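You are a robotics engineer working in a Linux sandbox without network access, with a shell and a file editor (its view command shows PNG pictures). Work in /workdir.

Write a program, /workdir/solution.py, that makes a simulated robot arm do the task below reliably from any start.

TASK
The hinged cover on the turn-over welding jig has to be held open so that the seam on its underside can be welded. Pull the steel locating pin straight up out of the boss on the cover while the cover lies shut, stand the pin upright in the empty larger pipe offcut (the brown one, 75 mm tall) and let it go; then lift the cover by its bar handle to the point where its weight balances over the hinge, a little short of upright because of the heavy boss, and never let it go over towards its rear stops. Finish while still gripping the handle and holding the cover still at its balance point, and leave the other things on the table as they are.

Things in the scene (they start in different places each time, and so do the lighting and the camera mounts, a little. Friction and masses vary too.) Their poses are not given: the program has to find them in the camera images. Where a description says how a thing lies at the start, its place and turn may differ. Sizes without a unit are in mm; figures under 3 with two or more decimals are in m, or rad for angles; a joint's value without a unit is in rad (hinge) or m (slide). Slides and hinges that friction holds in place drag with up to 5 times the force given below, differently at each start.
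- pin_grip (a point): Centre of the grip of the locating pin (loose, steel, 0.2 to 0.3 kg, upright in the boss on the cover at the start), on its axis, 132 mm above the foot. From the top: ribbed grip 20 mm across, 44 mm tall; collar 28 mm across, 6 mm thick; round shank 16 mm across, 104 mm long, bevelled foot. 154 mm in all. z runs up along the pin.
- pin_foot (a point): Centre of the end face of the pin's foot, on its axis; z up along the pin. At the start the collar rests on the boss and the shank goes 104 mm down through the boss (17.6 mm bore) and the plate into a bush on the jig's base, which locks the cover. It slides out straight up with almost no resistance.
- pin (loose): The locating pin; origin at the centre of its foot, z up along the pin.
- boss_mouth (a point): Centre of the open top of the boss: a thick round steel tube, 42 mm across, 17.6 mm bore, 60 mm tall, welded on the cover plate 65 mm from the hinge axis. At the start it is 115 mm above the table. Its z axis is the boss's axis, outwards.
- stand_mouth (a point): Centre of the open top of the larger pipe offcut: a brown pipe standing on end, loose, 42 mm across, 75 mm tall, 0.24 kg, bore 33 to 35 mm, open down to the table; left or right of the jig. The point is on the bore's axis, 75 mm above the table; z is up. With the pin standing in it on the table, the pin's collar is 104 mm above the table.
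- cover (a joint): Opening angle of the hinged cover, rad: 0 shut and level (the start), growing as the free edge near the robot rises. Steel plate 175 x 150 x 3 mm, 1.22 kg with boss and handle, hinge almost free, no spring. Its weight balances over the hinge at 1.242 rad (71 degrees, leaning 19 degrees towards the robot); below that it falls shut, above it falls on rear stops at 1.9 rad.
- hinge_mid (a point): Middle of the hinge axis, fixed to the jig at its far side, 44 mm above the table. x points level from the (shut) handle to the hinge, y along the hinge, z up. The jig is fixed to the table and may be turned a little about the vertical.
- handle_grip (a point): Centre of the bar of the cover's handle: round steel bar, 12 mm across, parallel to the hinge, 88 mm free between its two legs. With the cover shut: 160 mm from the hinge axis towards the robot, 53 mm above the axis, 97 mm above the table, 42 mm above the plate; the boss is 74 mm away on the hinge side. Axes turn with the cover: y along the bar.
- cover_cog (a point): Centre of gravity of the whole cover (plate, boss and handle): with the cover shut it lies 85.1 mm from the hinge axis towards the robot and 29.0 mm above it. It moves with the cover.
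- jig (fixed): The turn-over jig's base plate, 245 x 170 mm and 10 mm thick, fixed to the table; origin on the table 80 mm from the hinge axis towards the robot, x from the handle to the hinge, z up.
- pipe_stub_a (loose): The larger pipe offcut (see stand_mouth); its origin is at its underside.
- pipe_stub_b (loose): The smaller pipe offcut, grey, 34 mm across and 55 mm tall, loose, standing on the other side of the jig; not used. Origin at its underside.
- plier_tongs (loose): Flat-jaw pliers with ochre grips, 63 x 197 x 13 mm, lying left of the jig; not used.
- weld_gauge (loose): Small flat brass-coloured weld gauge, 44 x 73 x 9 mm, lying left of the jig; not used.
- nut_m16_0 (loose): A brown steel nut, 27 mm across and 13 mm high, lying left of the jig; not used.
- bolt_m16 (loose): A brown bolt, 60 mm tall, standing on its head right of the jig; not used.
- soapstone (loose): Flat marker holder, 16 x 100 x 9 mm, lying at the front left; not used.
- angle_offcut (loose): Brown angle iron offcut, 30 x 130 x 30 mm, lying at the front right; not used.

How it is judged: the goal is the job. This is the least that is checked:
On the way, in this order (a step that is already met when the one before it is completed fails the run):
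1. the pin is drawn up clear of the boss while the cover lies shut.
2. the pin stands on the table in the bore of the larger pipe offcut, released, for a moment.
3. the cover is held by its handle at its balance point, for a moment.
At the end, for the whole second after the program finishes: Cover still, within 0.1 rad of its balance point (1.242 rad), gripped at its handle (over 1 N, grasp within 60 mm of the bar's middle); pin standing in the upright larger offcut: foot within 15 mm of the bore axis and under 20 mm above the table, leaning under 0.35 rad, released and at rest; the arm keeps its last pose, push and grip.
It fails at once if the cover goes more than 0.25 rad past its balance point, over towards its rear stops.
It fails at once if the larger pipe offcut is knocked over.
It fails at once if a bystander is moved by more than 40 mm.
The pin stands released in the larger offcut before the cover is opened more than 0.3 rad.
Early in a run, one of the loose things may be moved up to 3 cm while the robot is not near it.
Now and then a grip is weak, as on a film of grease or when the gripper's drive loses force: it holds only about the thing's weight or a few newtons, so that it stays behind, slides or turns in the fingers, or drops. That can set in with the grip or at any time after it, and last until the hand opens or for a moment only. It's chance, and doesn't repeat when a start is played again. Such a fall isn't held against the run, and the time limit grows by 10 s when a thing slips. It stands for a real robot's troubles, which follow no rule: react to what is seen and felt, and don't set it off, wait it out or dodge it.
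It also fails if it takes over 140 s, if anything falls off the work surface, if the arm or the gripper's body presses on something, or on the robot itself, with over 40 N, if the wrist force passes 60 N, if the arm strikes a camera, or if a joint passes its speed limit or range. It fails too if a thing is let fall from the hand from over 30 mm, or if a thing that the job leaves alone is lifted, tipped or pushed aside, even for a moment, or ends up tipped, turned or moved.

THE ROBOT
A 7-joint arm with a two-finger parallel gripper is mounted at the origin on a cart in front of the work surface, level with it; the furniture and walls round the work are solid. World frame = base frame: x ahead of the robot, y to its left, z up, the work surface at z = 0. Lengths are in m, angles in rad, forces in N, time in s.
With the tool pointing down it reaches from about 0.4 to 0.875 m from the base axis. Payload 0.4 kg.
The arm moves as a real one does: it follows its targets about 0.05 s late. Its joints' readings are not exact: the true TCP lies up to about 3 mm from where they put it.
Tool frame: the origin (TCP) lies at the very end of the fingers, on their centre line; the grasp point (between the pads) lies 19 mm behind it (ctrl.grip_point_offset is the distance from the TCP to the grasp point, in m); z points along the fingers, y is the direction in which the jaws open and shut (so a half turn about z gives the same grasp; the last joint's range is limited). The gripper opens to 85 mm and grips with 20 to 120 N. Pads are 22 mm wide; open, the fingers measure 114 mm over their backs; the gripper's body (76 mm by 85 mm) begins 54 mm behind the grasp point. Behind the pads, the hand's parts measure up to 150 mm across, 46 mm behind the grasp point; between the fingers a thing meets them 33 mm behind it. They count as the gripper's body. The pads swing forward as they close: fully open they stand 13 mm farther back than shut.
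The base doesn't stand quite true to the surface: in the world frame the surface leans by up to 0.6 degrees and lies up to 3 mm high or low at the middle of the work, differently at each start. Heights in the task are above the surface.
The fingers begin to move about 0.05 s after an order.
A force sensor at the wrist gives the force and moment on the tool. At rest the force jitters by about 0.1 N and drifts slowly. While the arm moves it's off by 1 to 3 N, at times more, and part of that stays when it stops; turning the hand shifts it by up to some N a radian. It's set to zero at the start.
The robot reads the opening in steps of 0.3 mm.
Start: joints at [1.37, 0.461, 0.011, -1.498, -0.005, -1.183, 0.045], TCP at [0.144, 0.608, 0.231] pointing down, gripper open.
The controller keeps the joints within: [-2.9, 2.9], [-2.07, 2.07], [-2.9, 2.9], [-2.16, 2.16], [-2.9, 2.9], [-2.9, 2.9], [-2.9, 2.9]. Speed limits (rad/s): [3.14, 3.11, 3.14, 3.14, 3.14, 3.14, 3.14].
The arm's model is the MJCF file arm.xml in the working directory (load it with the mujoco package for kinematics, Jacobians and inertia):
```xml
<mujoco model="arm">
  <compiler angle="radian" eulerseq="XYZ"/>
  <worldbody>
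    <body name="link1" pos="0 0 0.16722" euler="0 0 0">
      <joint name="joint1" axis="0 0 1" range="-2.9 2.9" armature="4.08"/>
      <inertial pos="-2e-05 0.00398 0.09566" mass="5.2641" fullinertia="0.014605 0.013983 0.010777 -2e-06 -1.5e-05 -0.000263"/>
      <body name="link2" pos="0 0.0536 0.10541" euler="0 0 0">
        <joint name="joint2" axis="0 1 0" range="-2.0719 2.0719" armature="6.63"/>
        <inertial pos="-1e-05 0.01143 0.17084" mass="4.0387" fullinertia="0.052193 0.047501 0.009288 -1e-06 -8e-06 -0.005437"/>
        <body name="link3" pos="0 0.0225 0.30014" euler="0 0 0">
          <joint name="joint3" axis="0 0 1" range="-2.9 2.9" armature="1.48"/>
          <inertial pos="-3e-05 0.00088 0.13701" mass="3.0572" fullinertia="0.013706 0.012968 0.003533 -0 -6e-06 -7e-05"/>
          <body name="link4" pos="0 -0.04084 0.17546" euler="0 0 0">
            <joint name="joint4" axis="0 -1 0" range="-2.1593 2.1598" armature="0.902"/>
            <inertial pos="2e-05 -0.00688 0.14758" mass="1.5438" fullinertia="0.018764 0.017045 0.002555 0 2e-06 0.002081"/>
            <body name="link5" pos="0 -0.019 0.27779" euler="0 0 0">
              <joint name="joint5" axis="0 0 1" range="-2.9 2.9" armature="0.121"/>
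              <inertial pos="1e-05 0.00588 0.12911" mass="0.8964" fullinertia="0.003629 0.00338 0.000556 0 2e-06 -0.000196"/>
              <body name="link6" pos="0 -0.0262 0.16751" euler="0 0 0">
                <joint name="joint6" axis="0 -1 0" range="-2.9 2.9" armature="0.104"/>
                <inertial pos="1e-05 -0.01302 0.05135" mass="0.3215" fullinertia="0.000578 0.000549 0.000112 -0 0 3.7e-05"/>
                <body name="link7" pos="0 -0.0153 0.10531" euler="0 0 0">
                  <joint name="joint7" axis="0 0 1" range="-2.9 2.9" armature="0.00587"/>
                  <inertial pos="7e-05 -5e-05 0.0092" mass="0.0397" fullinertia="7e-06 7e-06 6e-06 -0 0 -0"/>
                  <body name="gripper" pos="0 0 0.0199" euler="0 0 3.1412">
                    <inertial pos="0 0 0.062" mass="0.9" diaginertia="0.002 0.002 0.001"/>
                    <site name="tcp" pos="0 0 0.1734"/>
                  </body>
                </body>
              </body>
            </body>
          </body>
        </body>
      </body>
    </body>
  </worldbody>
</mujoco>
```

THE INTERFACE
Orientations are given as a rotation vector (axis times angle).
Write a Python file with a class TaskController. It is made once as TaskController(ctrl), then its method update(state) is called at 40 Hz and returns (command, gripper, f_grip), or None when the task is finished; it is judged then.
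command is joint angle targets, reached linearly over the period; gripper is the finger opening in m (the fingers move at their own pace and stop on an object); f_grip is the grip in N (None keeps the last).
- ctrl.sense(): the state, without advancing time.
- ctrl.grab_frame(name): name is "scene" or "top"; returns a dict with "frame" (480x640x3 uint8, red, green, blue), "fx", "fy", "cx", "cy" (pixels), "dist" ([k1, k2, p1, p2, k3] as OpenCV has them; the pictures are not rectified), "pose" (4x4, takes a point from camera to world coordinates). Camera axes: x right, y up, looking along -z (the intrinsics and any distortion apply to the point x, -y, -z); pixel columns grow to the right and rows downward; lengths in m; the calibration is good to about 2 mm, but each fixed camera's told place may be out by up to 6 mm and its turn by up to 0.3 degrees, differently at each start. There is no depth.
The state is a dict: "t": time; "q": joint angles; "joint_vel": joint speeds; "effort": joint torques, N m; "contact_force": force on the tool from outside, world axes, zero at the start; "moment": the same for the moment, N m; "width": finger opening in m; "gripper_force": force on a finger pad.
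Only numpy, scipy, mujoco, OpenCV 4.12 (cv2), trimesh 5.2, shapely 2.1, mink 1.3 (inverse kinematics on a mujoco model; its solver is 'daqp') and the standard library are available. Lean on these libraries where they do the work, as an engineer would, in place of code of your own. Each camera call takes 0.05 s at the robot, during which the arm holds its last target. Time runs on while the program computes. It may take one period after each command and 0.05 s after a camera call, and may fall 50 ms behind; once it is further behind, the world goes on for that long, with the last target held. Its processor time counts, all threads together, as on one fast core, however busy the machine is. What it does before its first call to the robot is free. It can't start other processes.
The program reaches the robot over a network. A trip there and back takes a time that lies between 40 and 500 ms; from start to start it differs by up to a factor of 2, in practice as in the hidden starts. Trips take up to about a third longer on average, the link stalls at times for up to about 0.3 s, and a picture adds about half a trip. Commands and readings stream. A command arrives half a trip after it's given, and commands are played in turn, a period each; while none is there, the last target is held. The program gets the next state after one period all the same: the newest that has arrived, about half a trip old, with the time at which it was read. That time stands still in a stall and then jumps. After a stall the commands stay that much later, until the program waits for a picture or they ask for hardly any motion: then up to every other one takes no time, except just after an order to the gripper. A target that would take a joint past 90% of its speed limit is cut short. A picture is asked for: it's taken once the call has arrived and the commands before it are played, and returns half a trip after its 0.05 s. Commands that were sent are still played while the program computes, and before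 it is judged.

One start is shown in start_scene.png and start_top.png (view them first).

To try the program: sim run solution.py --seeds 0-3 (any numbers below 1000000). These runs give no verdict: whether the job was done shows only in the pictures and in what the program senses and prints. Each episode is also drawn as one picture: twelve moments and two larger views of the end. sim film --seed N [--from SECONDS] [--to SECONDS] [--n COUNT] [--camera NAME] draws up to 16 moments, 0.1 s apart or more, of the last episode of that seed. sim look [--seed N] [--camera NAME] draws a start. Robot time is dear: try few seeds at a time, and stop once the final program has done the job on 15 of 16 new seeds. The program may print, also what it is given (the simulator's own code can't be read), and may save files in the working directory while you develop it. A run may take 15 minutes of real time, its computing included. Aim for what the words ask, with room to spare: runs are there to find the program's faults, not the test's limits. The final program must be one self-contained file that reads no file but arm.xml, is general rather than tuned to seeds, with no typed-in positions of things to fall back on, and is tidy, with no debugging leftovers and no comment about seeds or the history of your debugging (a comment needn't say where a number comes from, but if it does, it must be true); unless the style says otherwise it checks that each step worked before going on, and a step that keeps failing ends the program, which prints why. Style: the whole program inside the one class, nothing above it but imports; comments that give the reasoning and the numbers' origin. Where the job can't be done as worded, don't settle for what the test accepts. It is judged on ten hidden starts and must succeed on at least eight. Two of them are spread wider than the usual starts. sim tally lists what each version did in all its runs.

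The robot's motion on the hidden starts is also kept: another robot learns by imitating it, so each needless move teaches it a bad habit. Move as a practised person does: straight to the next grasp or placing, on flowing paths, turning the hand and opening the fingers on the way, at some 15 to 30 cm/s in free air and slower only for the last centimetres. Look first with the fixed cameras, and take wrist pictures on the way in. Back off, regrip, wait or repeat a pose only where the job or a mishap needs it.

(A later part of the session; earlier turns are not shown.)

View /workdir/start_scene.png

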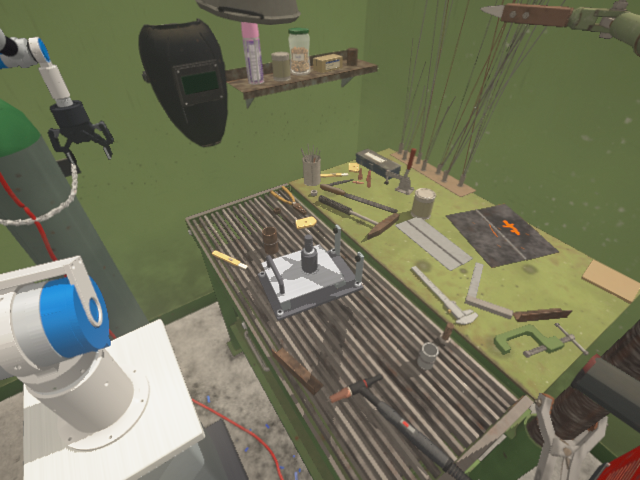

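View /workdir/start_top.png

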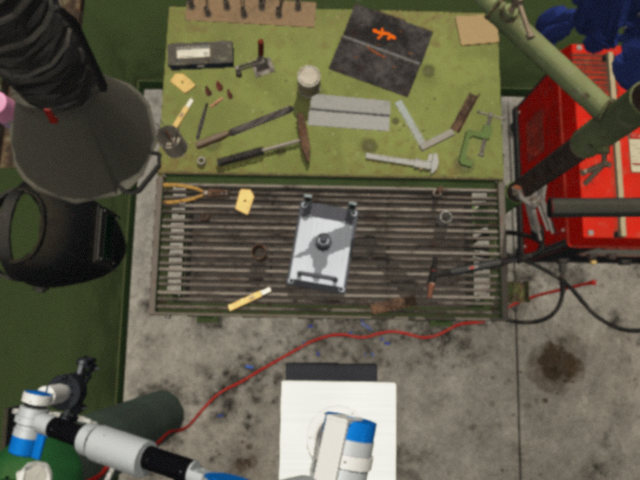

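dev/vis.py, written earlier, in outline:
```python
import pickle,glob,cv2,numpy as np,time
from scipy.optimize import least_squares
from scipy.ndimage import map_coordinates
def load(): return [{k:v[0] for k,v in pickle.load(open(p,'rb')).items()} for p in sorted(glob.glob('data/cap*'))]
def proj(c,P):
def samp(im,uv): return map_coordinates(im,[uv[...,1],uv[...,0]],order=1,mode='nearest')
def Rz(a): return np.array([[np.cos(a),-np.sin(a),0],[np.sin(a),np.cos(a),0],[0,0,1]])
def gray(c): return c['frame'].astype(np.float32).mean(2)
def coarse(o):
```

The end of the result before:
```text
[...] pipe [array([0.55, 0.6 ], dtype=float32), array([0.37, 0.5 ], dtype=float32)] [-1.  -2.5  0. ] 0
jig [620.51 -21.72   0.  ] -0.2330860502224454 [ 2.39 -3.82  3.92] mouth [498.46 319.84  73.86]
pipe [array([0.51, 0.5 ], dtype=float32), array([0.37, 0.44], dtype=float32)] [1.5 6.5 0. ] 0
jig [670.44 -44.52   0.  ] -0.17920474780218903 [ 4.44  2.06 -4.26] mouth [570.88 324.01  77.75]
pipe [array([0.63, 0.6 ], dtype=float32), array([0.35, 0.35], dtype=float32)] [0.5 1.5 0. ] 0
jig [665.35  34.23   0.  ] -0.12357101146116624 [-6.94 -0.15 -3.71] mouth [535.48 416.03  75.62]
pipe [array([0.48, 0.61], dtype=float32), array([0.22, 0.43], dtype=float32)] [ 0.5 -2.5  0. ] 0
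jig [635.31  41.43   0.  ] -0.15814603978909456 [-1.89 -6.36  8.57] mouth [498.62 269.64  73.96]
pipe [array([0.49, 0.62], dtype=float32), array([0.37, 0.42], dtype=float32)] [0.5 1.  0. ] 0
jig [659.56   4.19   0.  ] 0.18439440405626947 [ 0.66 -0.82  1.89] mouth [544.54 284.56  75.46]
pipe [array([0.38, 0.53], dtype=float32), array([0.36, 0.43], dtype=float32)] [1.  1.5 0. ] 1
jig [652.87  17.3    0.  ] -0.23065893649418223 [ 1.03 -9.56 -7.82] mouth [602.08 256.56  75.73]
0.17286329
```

```bash
cd /workdir; cat dev/base.py dev/wrap.py > dev/t.py; sim run dev/t.py --seeds 7-7; python -c "import matplotlib" 
cat > dev/pl.py <<'E'
import pickle,sys,glob,numpy as np
np.set_printoptions(precision=1,suppress=True,linewidth=200,floatmode='fixed')
d=pickle.load(open(sorted(glob.glob('data/run_%s*'%sys.argv[1]))[-1],'rb'));a,b,k=map(float,sys.argv[2:5])
for l in d['log'][::int(k)]:
    if a<=l['t']<=b: print('%.2f'%l['t'],l['pos']*1e3,l['act']*1e3,'F',l['contact_force'],'M',l['moment']*100,'w %.1f %.0f g %.1f %d'%(l['width']*1e3,l['open']*1e3,l['gripper_force'],l['grip']))
E
python dev/pl.py '' 4 99 6
```

```text
seed 7: ran (37.72 s, 0.12 s of it while the program computed)
  peaks (forces smoothed over 0.04 s; joint_speed as a share of its limit): {'wrist_N': 31.21, 'joint_speed': 0.48}
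  printed:
    id 4931679445
    pipe [array([0.57, 0.61], dtype=float32), array([0.28, 0.36], dtype=float32)] [3.5 5.  0. ] 0
    jig [652.8    37.273   0.   ] -0.13725293514093598 [-5.6   -0.323 -4.036] mouth [534.204 408.377  77.208]
    [[ 0.231  0.973 -0.   ]
     [ 0.973 -0.231 -0.001]
     [-0.002 -0.    -1.   ]] [[-0.137 -0.991  0.   ]
     [-0.991  0.137  0.   ]
     [ 0.     0.    -1.   ]]
    off -0.0008345055157098265
    (np.float32(0.42870528), array([0.521, 0.4  , 0.077]))
    touch [-0.  0.  0.]
seed 7 drawn, picture: /workdir/pics/film_17_7.png
1 run
4.11 [588.4  46.2 172.7] [567.9  71.5 200.3] F [-0.5 -1.1 -0.6] M [-2.6 -0.2 -1.2] w 50.1 50 g 0.0 20
4.28 [588.4  46.2 153.3] [581.1  55.2 198.8] F [ 0.2 -0.6 -0.2] M [-1.8 -0.6 -0.7] w 50.1 50 g 0.0 20
4.41 [588.4  46.2 137.2] [585.9  48.5 196.1] F [-0.4 -0.7  0.4] M [-1.5  2.1 -0.1] w 50.1 50 g 0.0 20
4.58 [588.4  46.2 129.1] [590.8  46.4 186.0] F [-0.1  0.1  0.9] M [-0.9 -1.6 -0.8] w 50.1 50 g 0.0 20
4.72 [588.4  46.2 128.0] [589.7  46.2 167.7] F [-0.3 -0.2  0.5] M [-0.2  1.3 -1.1] w 50.1 50 g 0.0 20
4.88 [588.4  46.2 128.0] [588.5  46.1 146.0] F [-0.9 -0.3 -0.5] M [-0.9  1.6 -0.6] w 50.1 50 g 0.0 20
4.99 [588.4  46.2 128.0] [588.1  46.0 134.3] F [-0.5  0.1  0.2] M [-1.5  2.0 -0.4] w 50.1 50 g 0.0 20
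5.14 [588.4  46.2 128.0] [588.1  45.7 127.8] F [-0.4 -0.1 -0.1] M [ 0.3  0.5 -1.5] w 50.1 50 g 0.0 20
5.33 [588.4  46.2 128.0] [588.3  45.6 127.5] F [-0.7 -0.1  0.0] M [-0.6  0.5 -0.6] w 50.1 0 g 0.0 20
6.03 [588.4  46.2 128.0] [588.3  46.1 127.4] F [-0.4  0.0 -0.0] M [-0.1  2.3 -0.3] w 50.1 0 g 0.0 20
6.20 [588.4  46.2 128.0] [588.3  46.1 127.4] F [-0.4 -0.2  0.0] M [-1.0  0.8 -0.7] w 50.1 0 g 0.0 20
6.33 [588.4  46.2 128.0] [588.3  46.1 127.4] F [-0.6 -0.1 -0.0] M [-0.4  1.7 -1.3] w 50.1 0 g 0.0 20
6.52 [588.4  46.2 128.0] [588.4  46.0 127.4] F [-0.5 -0.2 -0.0] M [-0.3  1.2  0.0] w 24.2 0 g 0.0 20
6.65 [588.4  46.2 128.0] [588.4  46.0 127.5] F [-0.1  0.4  3.0] M [ 3.5 -5.9 -0.6] w 19.3 0 g 22.3 20
6.79 [588.4  46.2 128.0] [588.4  46.0 127.5] F [-0.4  0.3  2.9] M [ 4.1 -6.9 -0.7] w 19.3 0 g 22.3 20
6.95 [588.4  46.2 128.0] [588.4  46.0 127.5] F [-0.5  0.2  2.8] M [ 3.0 -6.6 -0.4] w 19.3 0 g 22.3 20
7.11 [588.4  46.2 128.0] [588.4  46.0 127.5] F [-0.2  0.1  2.7] M [ 4.2 -6.1 -1.8] w 19.3 0 g 22.3 20
7.27 [588.4  46.2 128.0] [588.4  46.0 127.5] F [-0.4  0.2  3.1] M [ 4.0 -6.9 -0.4] w 19.3 0 g 22.3 20
7.41 [588.4  46.2 128.0] [588.4  46.0 127.5] F [-0.2  0.2  3.0] M [ 3.0 -7.3 -0.2] w 19.3 0 g 22.3 20
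7.56 [589.7  46.0 128.0] [588.4  46.0 127.5] F [-0.2  0.2  2.6] M [ 4.0 -7.7 -0.7] w 19.3 0 g 22.3 20
7.72 [590.4  45.9 128.0] [588.4  46.0 127.5] F [-0.2  0.3  2.8] M [ 3.7 -6.7 -1.6] w 19.3 0 g 22.3 20
7.87 [590.4  45.9 128.0] [588.4  46.0 127.5] F [-0.4  0.2  2.8] M [ 4.2 -6.1  0.2] w 19.3 0 g 22.3 20
8.00 [590.4  45.9 128.0] [588.5  46.0 127.5] F [-0.7 -0.2  1.0] M [ 0.9 -0.8 -0.8] w 19.3 0 g 22.2 20
8.13 [590.4  45.9 128.0] [588.4  46.0 127.8] F [-0.5 -0.1 -2.4] M [ 1.5  1.7 -0.6] w 19.3 0 g 21.8 20
8.31 [590.4  45.9 128.0] [589.2  45.9 128.5] F [-1.5 -0.3 -2.8] M [ 7.3 30.3 -0.4] w 19.3 0 g 21.8 20
8.40 [587.8  46.3 128.0] [589.3  45.7 128.6] F [-2.1  0.0 -2.9] M [10.5 41.8 -0.8] w 19.3 0 g 21.8 20
8.57 [586.4  46.4 128.0] [589.3  45.7 128.4] F [-3.2 -0.0 -2.1] M [10.1 61.5 -1.6] w 19.3 0 g 21.8 20
8.77 [586.4  46.4 128.0] [589.4  45.7 127.9] F [-3.5 -0.1 -2.7] M [10.7 64.2 -1.2] w 19.3 0 g 21.8 20
8.90 [586.4  46.4 128.0] [589.3  45.7 127.7] F [-3.1  0.2 -1.8] M [10.8 58.6 -1.5] w 19.3 0 g 21.8 20
9.06 [586.4  46.4 128.0] [589.3  45.7 127.5] F [-2.6  0.7  6.8] M [17.5 57.9 -0.1] w 19.3 0 g 22.7 20
9.20 [586.4  46.4 128.0] [589.3  45.7 127.5] F [-2.7  0.9  6.8] M [17.5 57.1 -0.3] w 19.3 0 g 22.6 20
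9.35 [587.7  46.3 128.0] [589.3  45.7 127.5] F [-2.7  0.8  6.9] M [17.7 58.1 -0.7] w 19.3 0 g 22.7 20
9.50 [588.4  46.2 128.0] [589.3  45.7 127.5] F [-2.9  0.6  6.6] M [17.0 57.3 -0.2] w 19.3 0 g 22.6 20
9.61 [588.4  46.2 128.0] [589.3  45.7 127.5] F [-2.5  0.9  6.7] M [18.8 58.9 -0.7] w 19.3 0 g 22.6 20
9.81 [588.4  46.2 128.0] [589.3  45.7 127.5] F [-2.5  0.7  6.6] M [17.8 56.2 -1.3] w 19.3 0 g 22.6 20
9.94 [588.4  46.2 128.0] [589.3  45.7 127.5] F [-2.9  1.0  6.8] M [17.3 58.0 -0.2] w 19.3 0 g 22.6 20
10.10 [588.4  46.2 128.0] [589.3  45.7 127.5] F [-2.8  0.8  6.8] M [17.8 57.1 -0.4] w 19.3 0 g 22.6 20
10.26 [588.4  46.2 128.0] [589.2  45.7 127.5] F [-2.8  0.8  6.5] M [17.6 58.2 -0.9] w 19.3 0 g 22.6 20
10.40 [588.3  46.2 128.0] [589.3  45.7 127.5] F [-2.7  0.6  6.9] M [17.4 58.0 -0.7] w 19.3 0 g 22.6 20
10.57 [588.3  46.2 128.0] [589.3  45.7 127.5] F [-2.5  0.9  6.7] M [17.6 56.8  0.0] w 19.3 0 g 22.6 20
10.71 [588.2  46.2 128.0] [589.2  45.7 127.5] F [-2.9  0.7  6.8] M [17.9 57.7 -1.7] w 19.3 0 g 22.6 20
10.87 [588.2  46.2 128.0] [589.3  45.7 127.5] F [-2.7  0.8  6.8] M [17.5 58.1 -0.5] w 19.3 0 g 22.6 20
11.01 [588.2  46.2 128.0] [589.3  45.7 127.5] F [-2.7  0.7  6.7] M [17.8 58.0  0.3] w 19.3 0 g 22.6 20
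11.16 [588.1  46.2 128.0] [589.3  45.7 127.5] F [-2.5  0.7  6.8] M [18.0 57.6  0.1] w 19.3 0 g 22.6 20
11.28 [588.1  46.2 128.0] [589.3  45.7 127.5] F [-2.7  0.9  6.8] M [16.8 57.7  0.9] w 19.3 0 g 22.6 20
11.37 [588.0  46.2 128.0] [589.3  45.7 127.5] F [-2.8  0.7  6.7] M [17.5 57.3 -0.4] w 19.3 0 g 22.6 20
11.37 [588.0  46.2 128.0] [589.3  45.7 127.5] F [-2.8  0.7  6.7] M [17.5 57.3 -0.4] w 19.3 0 g 22.6 20
11.77 [587.9  46.2 128.0] [589.3  45.7 127.5] F [-2.6  0.5  6.6] M [17.3 57.6 -1.0] w 19.3 0 g 22.6 20
11.88 [587.9  46.2 128.0] [589.3  45.7 127.5] F [-2.8  0.9  6.8] M [16.7 57.4 -1.2] w 19.3 0 g 22.6 20
12.07 [587.9  46.2 128.0] [589.3  45.7 127.5] F [-2.7  0.5  6.8] M [18.2 57.4 -0.6] w 19.3 0 g 22.6 20
12.21 [587.8  46.2 128.0] [589.3  45.7 127.5] F [-2.7  0.7  6.9] M [16.9 57.8 -0.6] w 19.3 0 g 22.6 20
12.36 [587.8  46.3 128.0] [589.3  45.7 127.5] F [-2.6  0.6  6.5] M [17.4 56.5 -0.8] w 19.3 0 g 22.6 20
12.51 [587.7  46.3 128.0] [589.3  45.7 127.5] F [-2.8  0.8  6.9] M [17.3 57.3 -0.5] w 19.3 0 g 22.6 20
12.64 [587.7  46.3 128.0] [589.3  45.7 127.5] F [-2.7  0.9  6.7] M [16.7 58.1 -1.8] w 19.3 0 g 22.6 20
12.78 [587.7  46.3 128.0] [589.3  45.7 127.5] F [-2.6  0.9  6.7] M [17.3 58.0  0.3] w 19.3 0 g 22.6 20
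12.95 [587.6  46.3 128.0] [589.3  45.7 127.5] F [-2.6  0.9  6.5] M [17.6 58.3 -0.4] w 19.3 0 g 22.6 20
13.10 [587.6  46.3 128.0] [589.3  45.7 127.5] F [-2.9  0.7  6.5] M [17.4 57.3 -0.2] w 19.3 0 g 22.6 50
13.27 [587.6  46.3 128.0] [589.3  45.7 127.5] F [-2.7  0.6  6.6] M [17.5 57.4 -0.3] w 19.3 0 g 22.6 50
13.41 [587.6  46.3 128.0] [589.3  45.7 127.5] F [-2.6  0.6  6.7] M [17.4 56.9 -0.4] w 19.3 0 g 22.6 50
13.57 [587.6  46.3 128.0] [589.3  45.7 127.6] F [-3.6  0.9 10.5] M [20.5 78.6 -0.5] w 18.7 0 g 49.6 50
13.71 [587.6  46.3 129.2] [589.3  45.7 127.6] F [-3.9  1.0 10.4] M [20.8 77.0 -0.6] w 18.7 0 g 49.6 50
13.87 [587.6  46.3 138.3] [589.3  45.7 127.6] F [-3.7  1.0 10.4] M [19.7 77.4  0.5] w 18.7 0 g 49.6 50
14.01 [587.6  46.3 158.2] [589.3  45.7 127.6] F [-3.7  1.0 10.4] M [20.0 78.6 -1.6] w 18.7 0 g 49.6 50
14.15 [587.6  46.3 185.6] [589.2  45.7 127.6] F [-1.5  0.9  7.3] M [18.6 29.1 -0.5] w 18.7 0 g 49.4 50
14.29 [587.6  46.3 214.2] [587.9  45.7 131.8] F [ 2.8  0.1 -4.3] M [  7.1 -94.2   0.2] w 18.7 0 g 49.0 50
14.46 [587.6  46.3 237.2] [587.6  45.7 155.7] F [ 1.7 -0.5 -3.8] M [  0.7 -66.0   0.6] w 18.7 0 g 49.1 50
14.62 [587.6  46.3 249.9] [587.3  45.6 184.4] F [ 1.1 -0.2 -3.9] M [ -6.4 -45.2   1.0] w 18.7 0 g 49.0 50
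14.76 [587.6  46.3 253.0] [587.2  45.6 212.1] F [ 0.6  0.0 -2.5] M [ -1.9 -21.2  -0.1] w 18.7 0 g 49.0 50
14.90 [587.6  46.3 253.0] [587.0  45.6 235.0] F [-0.3  0.2 -1.4] M [0.2 2.0 0.0] w 18.7 0 g 49.0 50
15.00 [587.6  46.3 253.0] [587.3  45.6 245.9] F [-0.5 -0.1 -2.2] M [-0.2  0.2 -1.2] w 18.7 0 g 49.0 50
15.22 [587.6  46.3 253.0] [587.4  45.6 252.9] F [-0.2 -0.3 -3.0] M [ 0.3  2.1 -0.7] w 18.7 0 g 49.0 50
15.35 [587.6  46.3 253.0] [587.4  45.6 252.9] F [-0.3 -0.4 -3.0] M [ 1.8  0.6 -1.2] w 18.7 0 g 49.0 50
16.64 [587.5  47.1 253.0] [587.6  46.5 253.1] F [-0.5 -0.2 -2.9] M [ 0.3  0.0 -0.6] w 18.7 0 g 49.0 50
16.79 [586.5  53.9 253.0] [587.6  46.5 253.1] F [-0.5 -0.1 -2.7] M [-0.3  1.3 -1.5] w 18.7 0 g 49.0 50
16.94 [583.9  70.9 253.0] [587.6  46.5 253.1] F [-0.6 -0.3 -2.7] M [ 0.6  0.1 -0.1] w 18.7 0 g 49.0 50
17.09 [579.6  99.5 253.0] [587.5  46.9 253.1] F [-0.2 -0.7 -2.7] M [-2.1  0.8  0.6] w 18.7 0 g 49.0 50
17.23 [573.8 138.6 253.0] [587.2  51.8 253.1] F [-0.4 -0.6 -2.3] M [-6.6  0.0 -0.8] w 18.7 0 g 49.0 50
17.38 [566.8 185.4 253.0] [585.9  66.7 253.4] F [-0.4 -2.3 -2.7] M [-19.7   0.2  -0.8] w 18.7 0 g 49.0 50
17.53 [559.2 235.9 253.0] [582.4  92.1 254.2] F [-0.6 -0.3 -3.3] M [-6.2 -0.0 -0.5] w 18.7 0 g 49.0 50
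17.68 [551.8 285.6 253.0] [575.4 129.0 254.2] F [ 0.1 -1.0 -2.9] M [-4.1 -2.2 -1.2] w 18.7 0 g 49.0 50
17.83 [545.1 330.2 253.0] [567.8 174.2 257.3] F [ 0.2 -1.0 -3.5] M [-3.1  0.1 -1.1] w 18.7 0 g 49.0 50
17.98 [539.7 366.1 250.2] [560.6 221.7 258.3] F [ 0.8 -0.4 -2.8] M [-0.4  2.6 -1.6] w 18.7 0 g 49.0 50
18.13 [536.0 390.8 240.3] [552.4 275.2 258.3] F [-1.1 -0.1 -3.6] M [ 0.9  2.5 -1.0] w 18.7 0 g 49.0 50
18.29 [534.0 404.2 226.9] [545.0 324.1 258.2] F [-1.2 -0.5 -3.1] M [ 3.8  3.3 -1.6] w 18.7 0 g 49.0 50
18.43 [533.4 408.3 217.1] [539.6 360.3 256.8] F [-0.8  0.5 -1.4] M [ 5.5  1.7 -0.8] w 18.7 0 g 49.0 50
18.58 [533.4 408.5 214.2] [535.2 387.4 247.5] F [-0.9  0.3 -2.1] M [ 4.1  5.0 -2.0] w 18.7 0 g 49.0 50
18.74 [533.4 408.5 214.2] [533.3 403.2 229.8] F [-0.7  0.1 -3.5] M [ 3.8  3.0 -0.4] w 18.7 0 g 48.9 50
18.88 [533.4 408.5 214.2] [534.3 409.1 219.5] F [-0.2  0.5 -2.5] M [ 5.5 -0.9 -0.9] w 18.7 0 g 48.9 50
19.03 [533.4 408.5 214.2] [534.2 409.3 215.3] F [-0.3 -0.3 -3.1] M [-1.4  1.8 -1.5] w 18.7 0 g 48.9 50
19.18 [533.4 408.5 214.2] [533.8 409.0 214.7] F [-0.1 -0.4 -2.8] M [ 0.7  0.4 -1.4] w 18.7 0 g 48.9 50
19.93 [533.4 408.5 213.4] [533.3 408.6 214.1] F [-0.3 -0.3 -2.8] M [ 0.6 -0.1 -0.1] w 18.7 0 g 48.9 50
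20.08 [533.4 408.5 206.8] [533.3 408.6 214.1] F [-0.4 -0.1 -2.7] M [-0.0  1.0 -0.2] w 18.7 0 g 48.9 50
20.24 [533.4 408.5 192.7] [533.3 408.6 214.1] F [-0.3 -0.0 -2.8] M [ 0.1  0.9 -1.5] w 18.7 0 g 48.9 50
20.38 [533.4 408.5 173.2] [533.2 409.0 213.6] F [-0.4 -0.2 -2.6] M [ 0.1  0.6 -0.7] w 18.7 0 g 48.9 50
20.52 [533.4 408.5 152.8] [533.2 409.0 209.4] F [-0.9 -0.4 -2.1] M [-1.8  3.9 -1.3] w 18.7 0 g 48.9 50
20.69 [533.4 408.5 136.5] [533.3 409.1 194.7] F [-0.5 -0.3 -2.2] M [-0.2  0.8 -1.0] w 18.7 0 g 48.9 50
20.84 [533.4 408.5 127.4] [538.0 410.6 182.2] F [-0.4 -0.1  0.5] M [-5.5  8.4 -0.5] w 18.7 0 g 49.1 50
20.99 [533.4 408.5 125.2] [533.2 407.0 152.7] F [-0.4 -0.3 -3.5] M [-0.3  2.3 -0.9] w 18.7 0 g 49.1 50
21.09 [533.4 408.5 124.2] [533.2 407.2 140.2] F [-0.4 -0.1 -3.5] M [ 1.6  0.9 -0.8] w 18.7 0 g 49.1 50
21.29 [533.4 408.5 123.0] [533.5 407.6 126.7] F [-0.5  0.0 -3.1] M [1.3 0.3 0.3] w 18.7 0 g 49.1 50
21.40 [533.4 408.5 121.8] [533.6 407.8 124.9] F [-0.5 -0.3 -2.9] M [-0.1  0.6 -0.8] w 18.7 0 g 49.1 50
21.56 [533.4 408.5 120.6] [534.0 408.1 124.9] F [-0.2 -0.0 -2.5] M [ 0.8 -1.2 -1.3] w 18.7 0 g 49.1 50
21.75 [533.4 408.5 119.4] [533.8 408.1 123.6] F [-0.4 -0.3 -2.7] M [ 1.6  0.9 -0.1] w 18.7 0 g 49.1 50
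21.88 [533.4 408.5 118.2] [533.6 408.0 122.2] F [-0.1 -0.2 -2.6] M [ 1.0  0.9 -0.3] w 18.7 0 g 49.1 50
22.05 [533.4 408.5 117.0] [533.3 408.5 120.8] F [-0.3 -0.5 -2.4] M [ 0.8  1.1 -0.5] w 18.7 0 g 49.1 50
22.20 [533.4 408.5 115.8] [533.3 408.6 119.5] F [-0.3 -0.1 -2.4] M [ 0.2  0.2 -1.0] w 18.7 0 g 49.1 50
22.34 [533.4 408.5 117.7] [533.5 408.8 119.5] F [-1.3 -0.5  3.0] M [-13.6  27.4  -1.2] w 18.7 0 g 49.6 50
22.51 [533.4 408.5 119.5] [533.9 409.1 119.4] F [-2.7 -1.2 11.2] M [-30.1  64.6  -0.6] w 18.7 0 g 50.4 50
22.65 [533.4 408.5 119.5] [534.1 409.3 119.4] F [-3.5 -1.3 15.7] M [-40.6  95.4  -1.1] w 18.7 0 g 50.9 50
22.79 [533.4 408.5 119.5] [534.0 409.2 119.4] F [-3.2 -1.2 15.5] M [-39.2  84.4  -1.1] w 18.7 0 g 50.9 50
22.94 [533.4 408.5 119.5] [533.8 409.0 119.4] F [-1.6 -0.9 14.0] M [-23.4  32.0  -1.3] w 18.7 0 g 50.7 50
23.07 [533.4 408.5 119.5] [533.8 408.9 119.4] F [-1.4 -0.7 14.0] M [-23.4  30.9  -1.1] w 18.7 0 g 50.7 50
23.26 [533.4 408.5 119.5] [533.8 409.0 119.4] F [-1.4 -1.0 13.9] M [-22.9  30.6  -1.8] w 18.7 50 g 50.7 20
23.40 [533.4 408.5 119.5] [533.8 409.0 119.4] F [-1.5 -1.1 13.8] M [-22.7  31.6  -0.7] w 18.7 50 g 50.7 20
23.56 [533.4 408.5 119.5] [533.5 408.8 118.9] F [-1.5 -0.8 -1.2] M [-5.3  9.4 -0.9] w 22.3 50 g 0.0 20
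23.68 [533.4 408.5 120.9] [533.5 408.8 118.9] F [-0.4 -0.2 -0.5] M [-1.2  2.3 -0.5] w 40.8 50 g 0.0 20
23.85 [533.4 408.5 134.3] [533.4 408.7 118.9] F [-0.2 -0.4 -0.1] M [-0.8  0.9 -0.5] w 50.1 50 g 0.0 20
23.96 [533.4 408.5 157.4] [533.3 408.6 118.9] F [-0.4 -0.2 -0.2] M [-0.4  0.9 -0.6] w 50.1 50 g 0.0 20
24.15 [533.4 408.5 175.3] [532.7 408.1 118.9] F [-0.3 -0.3 -0.0] M [ 0.5 -0.4 -1.4] w 50.1 50 g 0.0 20
24.29 [533.3 408.1 179.5] [530.1 406.0 124.3] F [-0.3 -0.4 -0.6] M [-1.4  1.6 -0.2] w 50.1 50 g 0.0 20
24.45 [532.7 402.9 179.4] [532.7 408.1 152.1] F [-0.7 -0.2  0.2] M [ 2.4 -1.6 -0.6] w 50.1 50 g 0.0 20
24.55 [531.1 388.3 179.2] [533.1 408.5 167.7] F [-0.7 -0.4  0.3] M [-1.3  1.3 -0.8] w 50.1 50 g 0.0 20
24.69 [528.1 362.5 178.9] [533.7 409.0 180.4] F [-0.3 -0.5  0.9] M [-0.7  1.5 -1.8] w 50.1 50 g 0.0 20
24.88 [524.0 326.4 178.4] [532.9 408.0 180.6] F [-0.4  0.2  0.2] M [ 3.1  0.6 -0.8] w 50.1 50 g 0.0 20
25.03 [519.0 282.3 177.9] [531.1 395.7 178.9] F [-1.1  0.2 -0.6] M [3.0 1.2 0.1] w 50.1 50 g 0.0 20
25.18 [513.4 233.9 177.2] [528.6 372.3 178.7] F [-0.9  0.4 -0.2] M [ 1.9  0.8 -0.7] w 50.1 50 g 0.0 20
25.35 [507.9 185.5 176.6] [524.3 334.6 178.4] F [-0.2  0.5 -0.3] M [ 1.3  0.6 -1.0] w 50.1 50 g 0.0 20
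25.50 [502.9 141.4 176.1] [519.9 294.4 178.3] F [ 0.1  0.6 -0.3] M [ 5.7  1.0 -1.3] w 50.1 50 g 0.0 20
25.63 [498.7 105.2 175.6] [514.9 251.9 177.7] F [-0.1 -0.4  0.2] M [-1.5  0.6 -0.6] w 50.1 50 g 0.0 20
25.81 [495.8  79.5 175.3] [508.6 194.7 177.5] F [-0.7  0.1 -0.1] M [-1.8  0.6  0.5] w 50.1 50 g 0.0 20
25.90 [494.1  64.9 172.4] [505.4 166.3 177.2] F [-0.5 -0.1 -0.5] M [-2.2  1.1  0.2] w 50.1 50 g 0.0 20
26.10 [493.5  59.7 158.7] [499.5 113.0 176.7] F [ 0.1 -1.7  0.4] M [-4.5  0.8 -0.8] w 50.1 50 g 0.0 20
26.24 [493.5  59.3 134.3] [496.5  85.7 176.4] F [-0.6 -0.6 -0.4] M [-3.8  0.9 -1.0] w 50.1 50 g 0.0 20
26.40 [493.5  59.3 106.7] [494.8  67.3 174.9] F [-0.6 -0.5  0.6] M [-4.0  1.8  0.4] w 50.1 50 g 0.0 20
26.54 [493.5  59.3  85.4] [495.0  60.8 168.4] F [ 0.1 -1.0  0.7] M [-2.7  2.6 -1.4] w 50.1 50 g 0.0 20
26.71 [493.5  59.3  75.9] [494.8  60.1 143.1] F [-1.0 -0.2  0.3] M [ 0.0  1.7 -0.6] w 50.1 50 g 0.0 20
26.84 [493.5  59.3  75.0] [494.4  60.0 117.5] F [-1.0  0.3 -0.2] M [-1.2  0.9  0.0] w 50.1 50 g 0.0 20
27.01 [493.5  59.3  75.0] [493.9  59.9  90.3] F [-0.1 -0.4 -0.7] M [-1.4  1.2 -1.2] w 50.1 50 g 0.0 20
27.15 [493.5  59.3  75.0] [493.4  59.9  77.6] F [-0.2 -0.8 -0.3] M [ 0.5  0.7 -0.8] w 50.1 50 g 0.0 20
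27.31 [493.5  59.3  75.0] [493.5  59.9  75.2] F [-0.3 -0.3 -0.2] M [-0.3  0.5 -0.7] w 50.1 50 g 0.0 20
28.58 [493.5  59.3  75.0] [493.3  59.3  74.8] F [-0.5 -0.3 -0.2] M [-0.9  1.2 -0.8] w 50.1 0 g 0.0 20
28.68 [493.5  59.3  75.0] [493.3  59.1  74.8] F [-0.3 -0.2 -0.0] M [-0.7  1.4 -0.2] w 50.1 0 g 0.0 20
28.88 [493.5  59.3  75.0] [493.3  59.0  74.8] F [-0.3 -0.1  0.1] M [ 0.0  0.4 -0.3] w 50.1 0 g 0.0 20
28.98 [493.5  59.3  75.0] [493.4  59.0  74.8] F [-0.3 -0.2  0.0] M [-0.6  0.6 -0.5] w 50.1 0 g 0.0 20
29.19 [493.5  59.3  75.0] [493.3  59.0  74.8] F [-0.3 -0.1  0.1] M [-1.3  0.4  0.0] w 23.0 0 g 0.0 20
29.32 [493.5  59.3  75.0] [494.7  58.9  74.9] F [2.3 1.0 1.5] M [ 23.9 -44.8   6.5] w 11.2 0 g 28.4 20
29.49 [493.5  59.3  75.0] [494.7  58.9  74.9] F [2.2 1.0 1.8] M [ 20.4 -35.8   5.6] w 11.2 0 g 28.4 20
29.61 [493.5  59.3  75.0] [494.7  58.9  74.9] F [1.9 1.3 1.9] M [ 19.8 -35.9   5.6] w 11.2 0 g 28.4 20
29.77 [493.5  59.3  75.0] [494.7  58.9  74.9] F [2.1 0.9 1.7] M [ 20.9 -35.5   5.0] w 11.2 0 g 28.4 20
29.92 [493.5  59.3  75.0] [494.7  58.9  74.9] F [2.1 0.9 1.8] M [ 20.4 -34.9   6.4] w 11.2 0 g 28.4 20
30.08 [493.5  59.3  75.0] [494.7  58.9  74.9] F [2.0 0.9 1.7] M [ 20.8 -35.9   5.5] w 11.2 0 g 28.4 40
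30.23 [493.5  59.3  75.2] [494.7  58.9  74.9] F [2.0 1.2 1.7] M [ 20.5 -35.9   5.5] w 11.2 0 g 28.4 40
30.39 [493.8  59.2  75.9] [494.7  58.9  74.9] F [2.0 0.9 1.7] M [ 20.0 -36.7   6.4] w 11.2 0 g 28.4 40
30.54 [494.4  59.2  77.8] [494.7  58.9  75.0] F [1.6 1.1 4.2] M [ 22.3 -26.0   5.8] w 10.9 0 g 46.7 40
30.68 [495.5  59.0  80.9] [494.7  58.9  75.0] F [2.7 1.3 3.1] M [ 22.9 -45.2   6.5] w 10.9 0 g 46.7 40
30.84 [497.3  58.8  85.5] [494.6  58.9  75.0] F [ 6.8  0.9 -5.6] M [  20.6 -116.0    6.5] w 10.9 0 g 45.7 40
30.97 [499.9  58.4  91.5] [494.7  58.9  75.4] F [  8.6  -0.0 -10.6] M [   6.6 -147.5    6.0] w 10.9 0 g 45.2 40
31.13 [503.4  57.9  99.0] [495.1  58.8  76.9] F [  8.5   2.5 -10.3] M [  50.0 -134.8    7.9] w 10.9 0 g 45.2 40
31.29 [508.2  57.3 107.6] [495.7  58.6  79.0] F [  8.2   4.0 -11.3] M [  72.7 -129.7    6.5] w 10.9 0 g 45.2 40
31.43 [514.2  56.4 117.2] [497.5  58.3  84.2] F [  7.9   3.5 -12.4] M [  75.4 -106.9    6.9] w 10.9 0 g 45.0 40
31.58 [521.6  55.4 127.3] [500.1  57.8  91.0] F [  7.4   3.9 -13.5] M [ 82.9 -87.8   7.1] w 10.9 0 g 44.8 40
31.73 [530.4  54.2 137.5] [503.7  57.3  99.1] F [  5.3   4.6 -12.9] M [ 91.6 -50.5   6.0] w 10.9 0 g 44.5 40
31.89 [540.5  52.8 147.5] [508.5  56.5 108.6] F [  1.2   5.3 -12.8] M [101.6   3.9   5.7] w 10.9 0 g 44.0 40
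32.02 [551.7  51.2 156.7] [513.4  55.7 117.1] F [-2.6  5.9 -9.5] M [113.0  61.6   5.2] w 10.9 0 g 43.9 40
32.17 [563.7  49.6 165.0] [519.9  54.7 126.8] F [-6.5  6.4 -5.2] M [122.6 146.4   4.3] w 10.9 0 g 44.2 40
32.32 [576.1  47.9 172.1] [528.3  53.4 137.5] F [-10.7   5.8  -1.3] M [111.0 215.9   5.5] w 10.9 0 g 44.1 40
32.47 [588.5  46.2 177.9] [540.2  51.7 150.2] F [-10.4   3.0   0.4] M [ 55.6 218.4   8.6] w 10.9 0 g 43.5 40
32.63 [600.5  44.5 182.4] [552.8  49.9 161.2] F [-17.5   3.2   9.6] M [ 70.4 329.3   8.3] w 10.9 0 g 43.9 40
32.79 [611.7  42.9 185.6] [565.6  48.0 170.4] F [-22.3   1.3  20.6] M [ 47.9 426.6  10.3] w 10.9 0 g 44.6 40
32.94 [621.8  41.6 187.8] [580.4  45.9 178.2] F [-17.8  -0.4  22.4] M [ 10.4 351.5  11.2] w 10.9 0 g 45.0 40
33.08 [630.4  40.4 189.1] [593.3  44.1 183.3] F [-14.6  -0.5  21.6] M [  3.3 291.3  10.3] w 10.9 0 g 45.5 40
33.24 [637.5  39.4 189.9] [607.0  42.1 187.3] F [-11.4  -1.2  18.7] M [ -6.6 230.3  11.7] w 10.9 0 g 45.8 40
33.38 [642.9  38.6 190.3] [617.3  40.7 189.6] F [-8.7 -1.2 17.3] M [ -9.5 192.4  10.7] w 10.9 0 g 46.1 40
33.54 [646.7  38.1 190.5] [627.3  39.3 191.1] F [-6.8 -1.6 16.5] M [-12.6 161.9  11.1] w 10.9 0 g 46.3 40
33.69 [649.0  37.8 190.5] [634.9  38.2 191.9] F [-6.2 -1.7 15.5] M [-14.6 142.2  11.7] w 10.9 0 g 46.5 40
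33.84 [650.1  37.6 190.5] [640.7  37.4 192.2] F [-5.4 -1.5 14.9] M [-16.6 127.3  11.7] w 10.9 0 g 46.6 40
33.97 [650.5  37.6 190.5] [644.2  36.9 192.3] F [-4.9 -1.5 14.2] M [-16.8 118.7  11.0] w 10.9 0 g 46.7 40
34.12 [650.5  37.6 190.5] [646.9  36.5 192.3] F [-4.7 -1.8 14.3] M [-17.9 113.0  11.5] w 10.9 0 g 46.8 40
34.27 [650.5  37.6 190.5] [648.3  36.4 192.3] F [-4.2 -1.7 14.0] M [-17.5 113.7  10.6] w 10.9 0 g 46.8 40
34.44 [650.5  37.6 190.5] [648.8  36.3 192.3] F [-4.6 -1.6 14.0] M [-17.5 116.9  11.8] w 10.9 0 g 46.8 40
34.59 [650.5  37.6 190.5] [648.8  36.3 192.4] F [-4.6 -1.8 14.0] M [-17.1 117.2  11.6] w 10.9 0 g 46.8 40
34.73 [650.5  37.6 190.5] [648.8  36.3 192.4] F [-4.7 -1.6 13.9] M [-17.5 115.4  11.7] w 10.9 0 g 46.8 40
34.86 [650.5  37.6 190.5] [648.8  36.3 192.4] F [-4.6 -1.8 13.8] M [-18.1 116.1  10.9] w 10.9 0 g 46.8 40
35.02 [650.5  37.6 190.5] [648.8  36.3 192.3] F [-4.7 -1.5 14.0] M [-17.9 115.7  10.4] w 10.9 0 g 46.8 40
Traceback (most recent call last):
  File "<string>", line 1, in <module>
    import matplotlib
ModuleNotFoundError: No module named 'matplotlib'
```

View /workdir/pics/film_17_7.png

```bash
cd /workdir; cat > dev/fr.py <<'E'
import pickle,sys,glob,numpy as np,cv2
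from vis import proj
T=[]
for a in sys.argv[1:]:
  d=pickle.load(open(sorted(glob.glob('data/run_%s*'%a))[-1],'rb'))
  for f in d['fr'][2:]:
    u=proj(f,f['pos']-[0,0,.08]);T.append(cv2.resize(cv2.getRectSubPix(f['frame'],(150,150),tuple(np.round(u)+.5)),(450,450),interpolation=cv2.INTER_CUBIC))
while len(T)%4:T.append(T[0]*0)
cv2.imwrite('pics/a.png',np.vstack([np.hstack(T[i:i+4]) for i in range(0,len(T),4)])[...,::-1])
E
python dev/fr.py ''
```

View /workdir/pics/a.png

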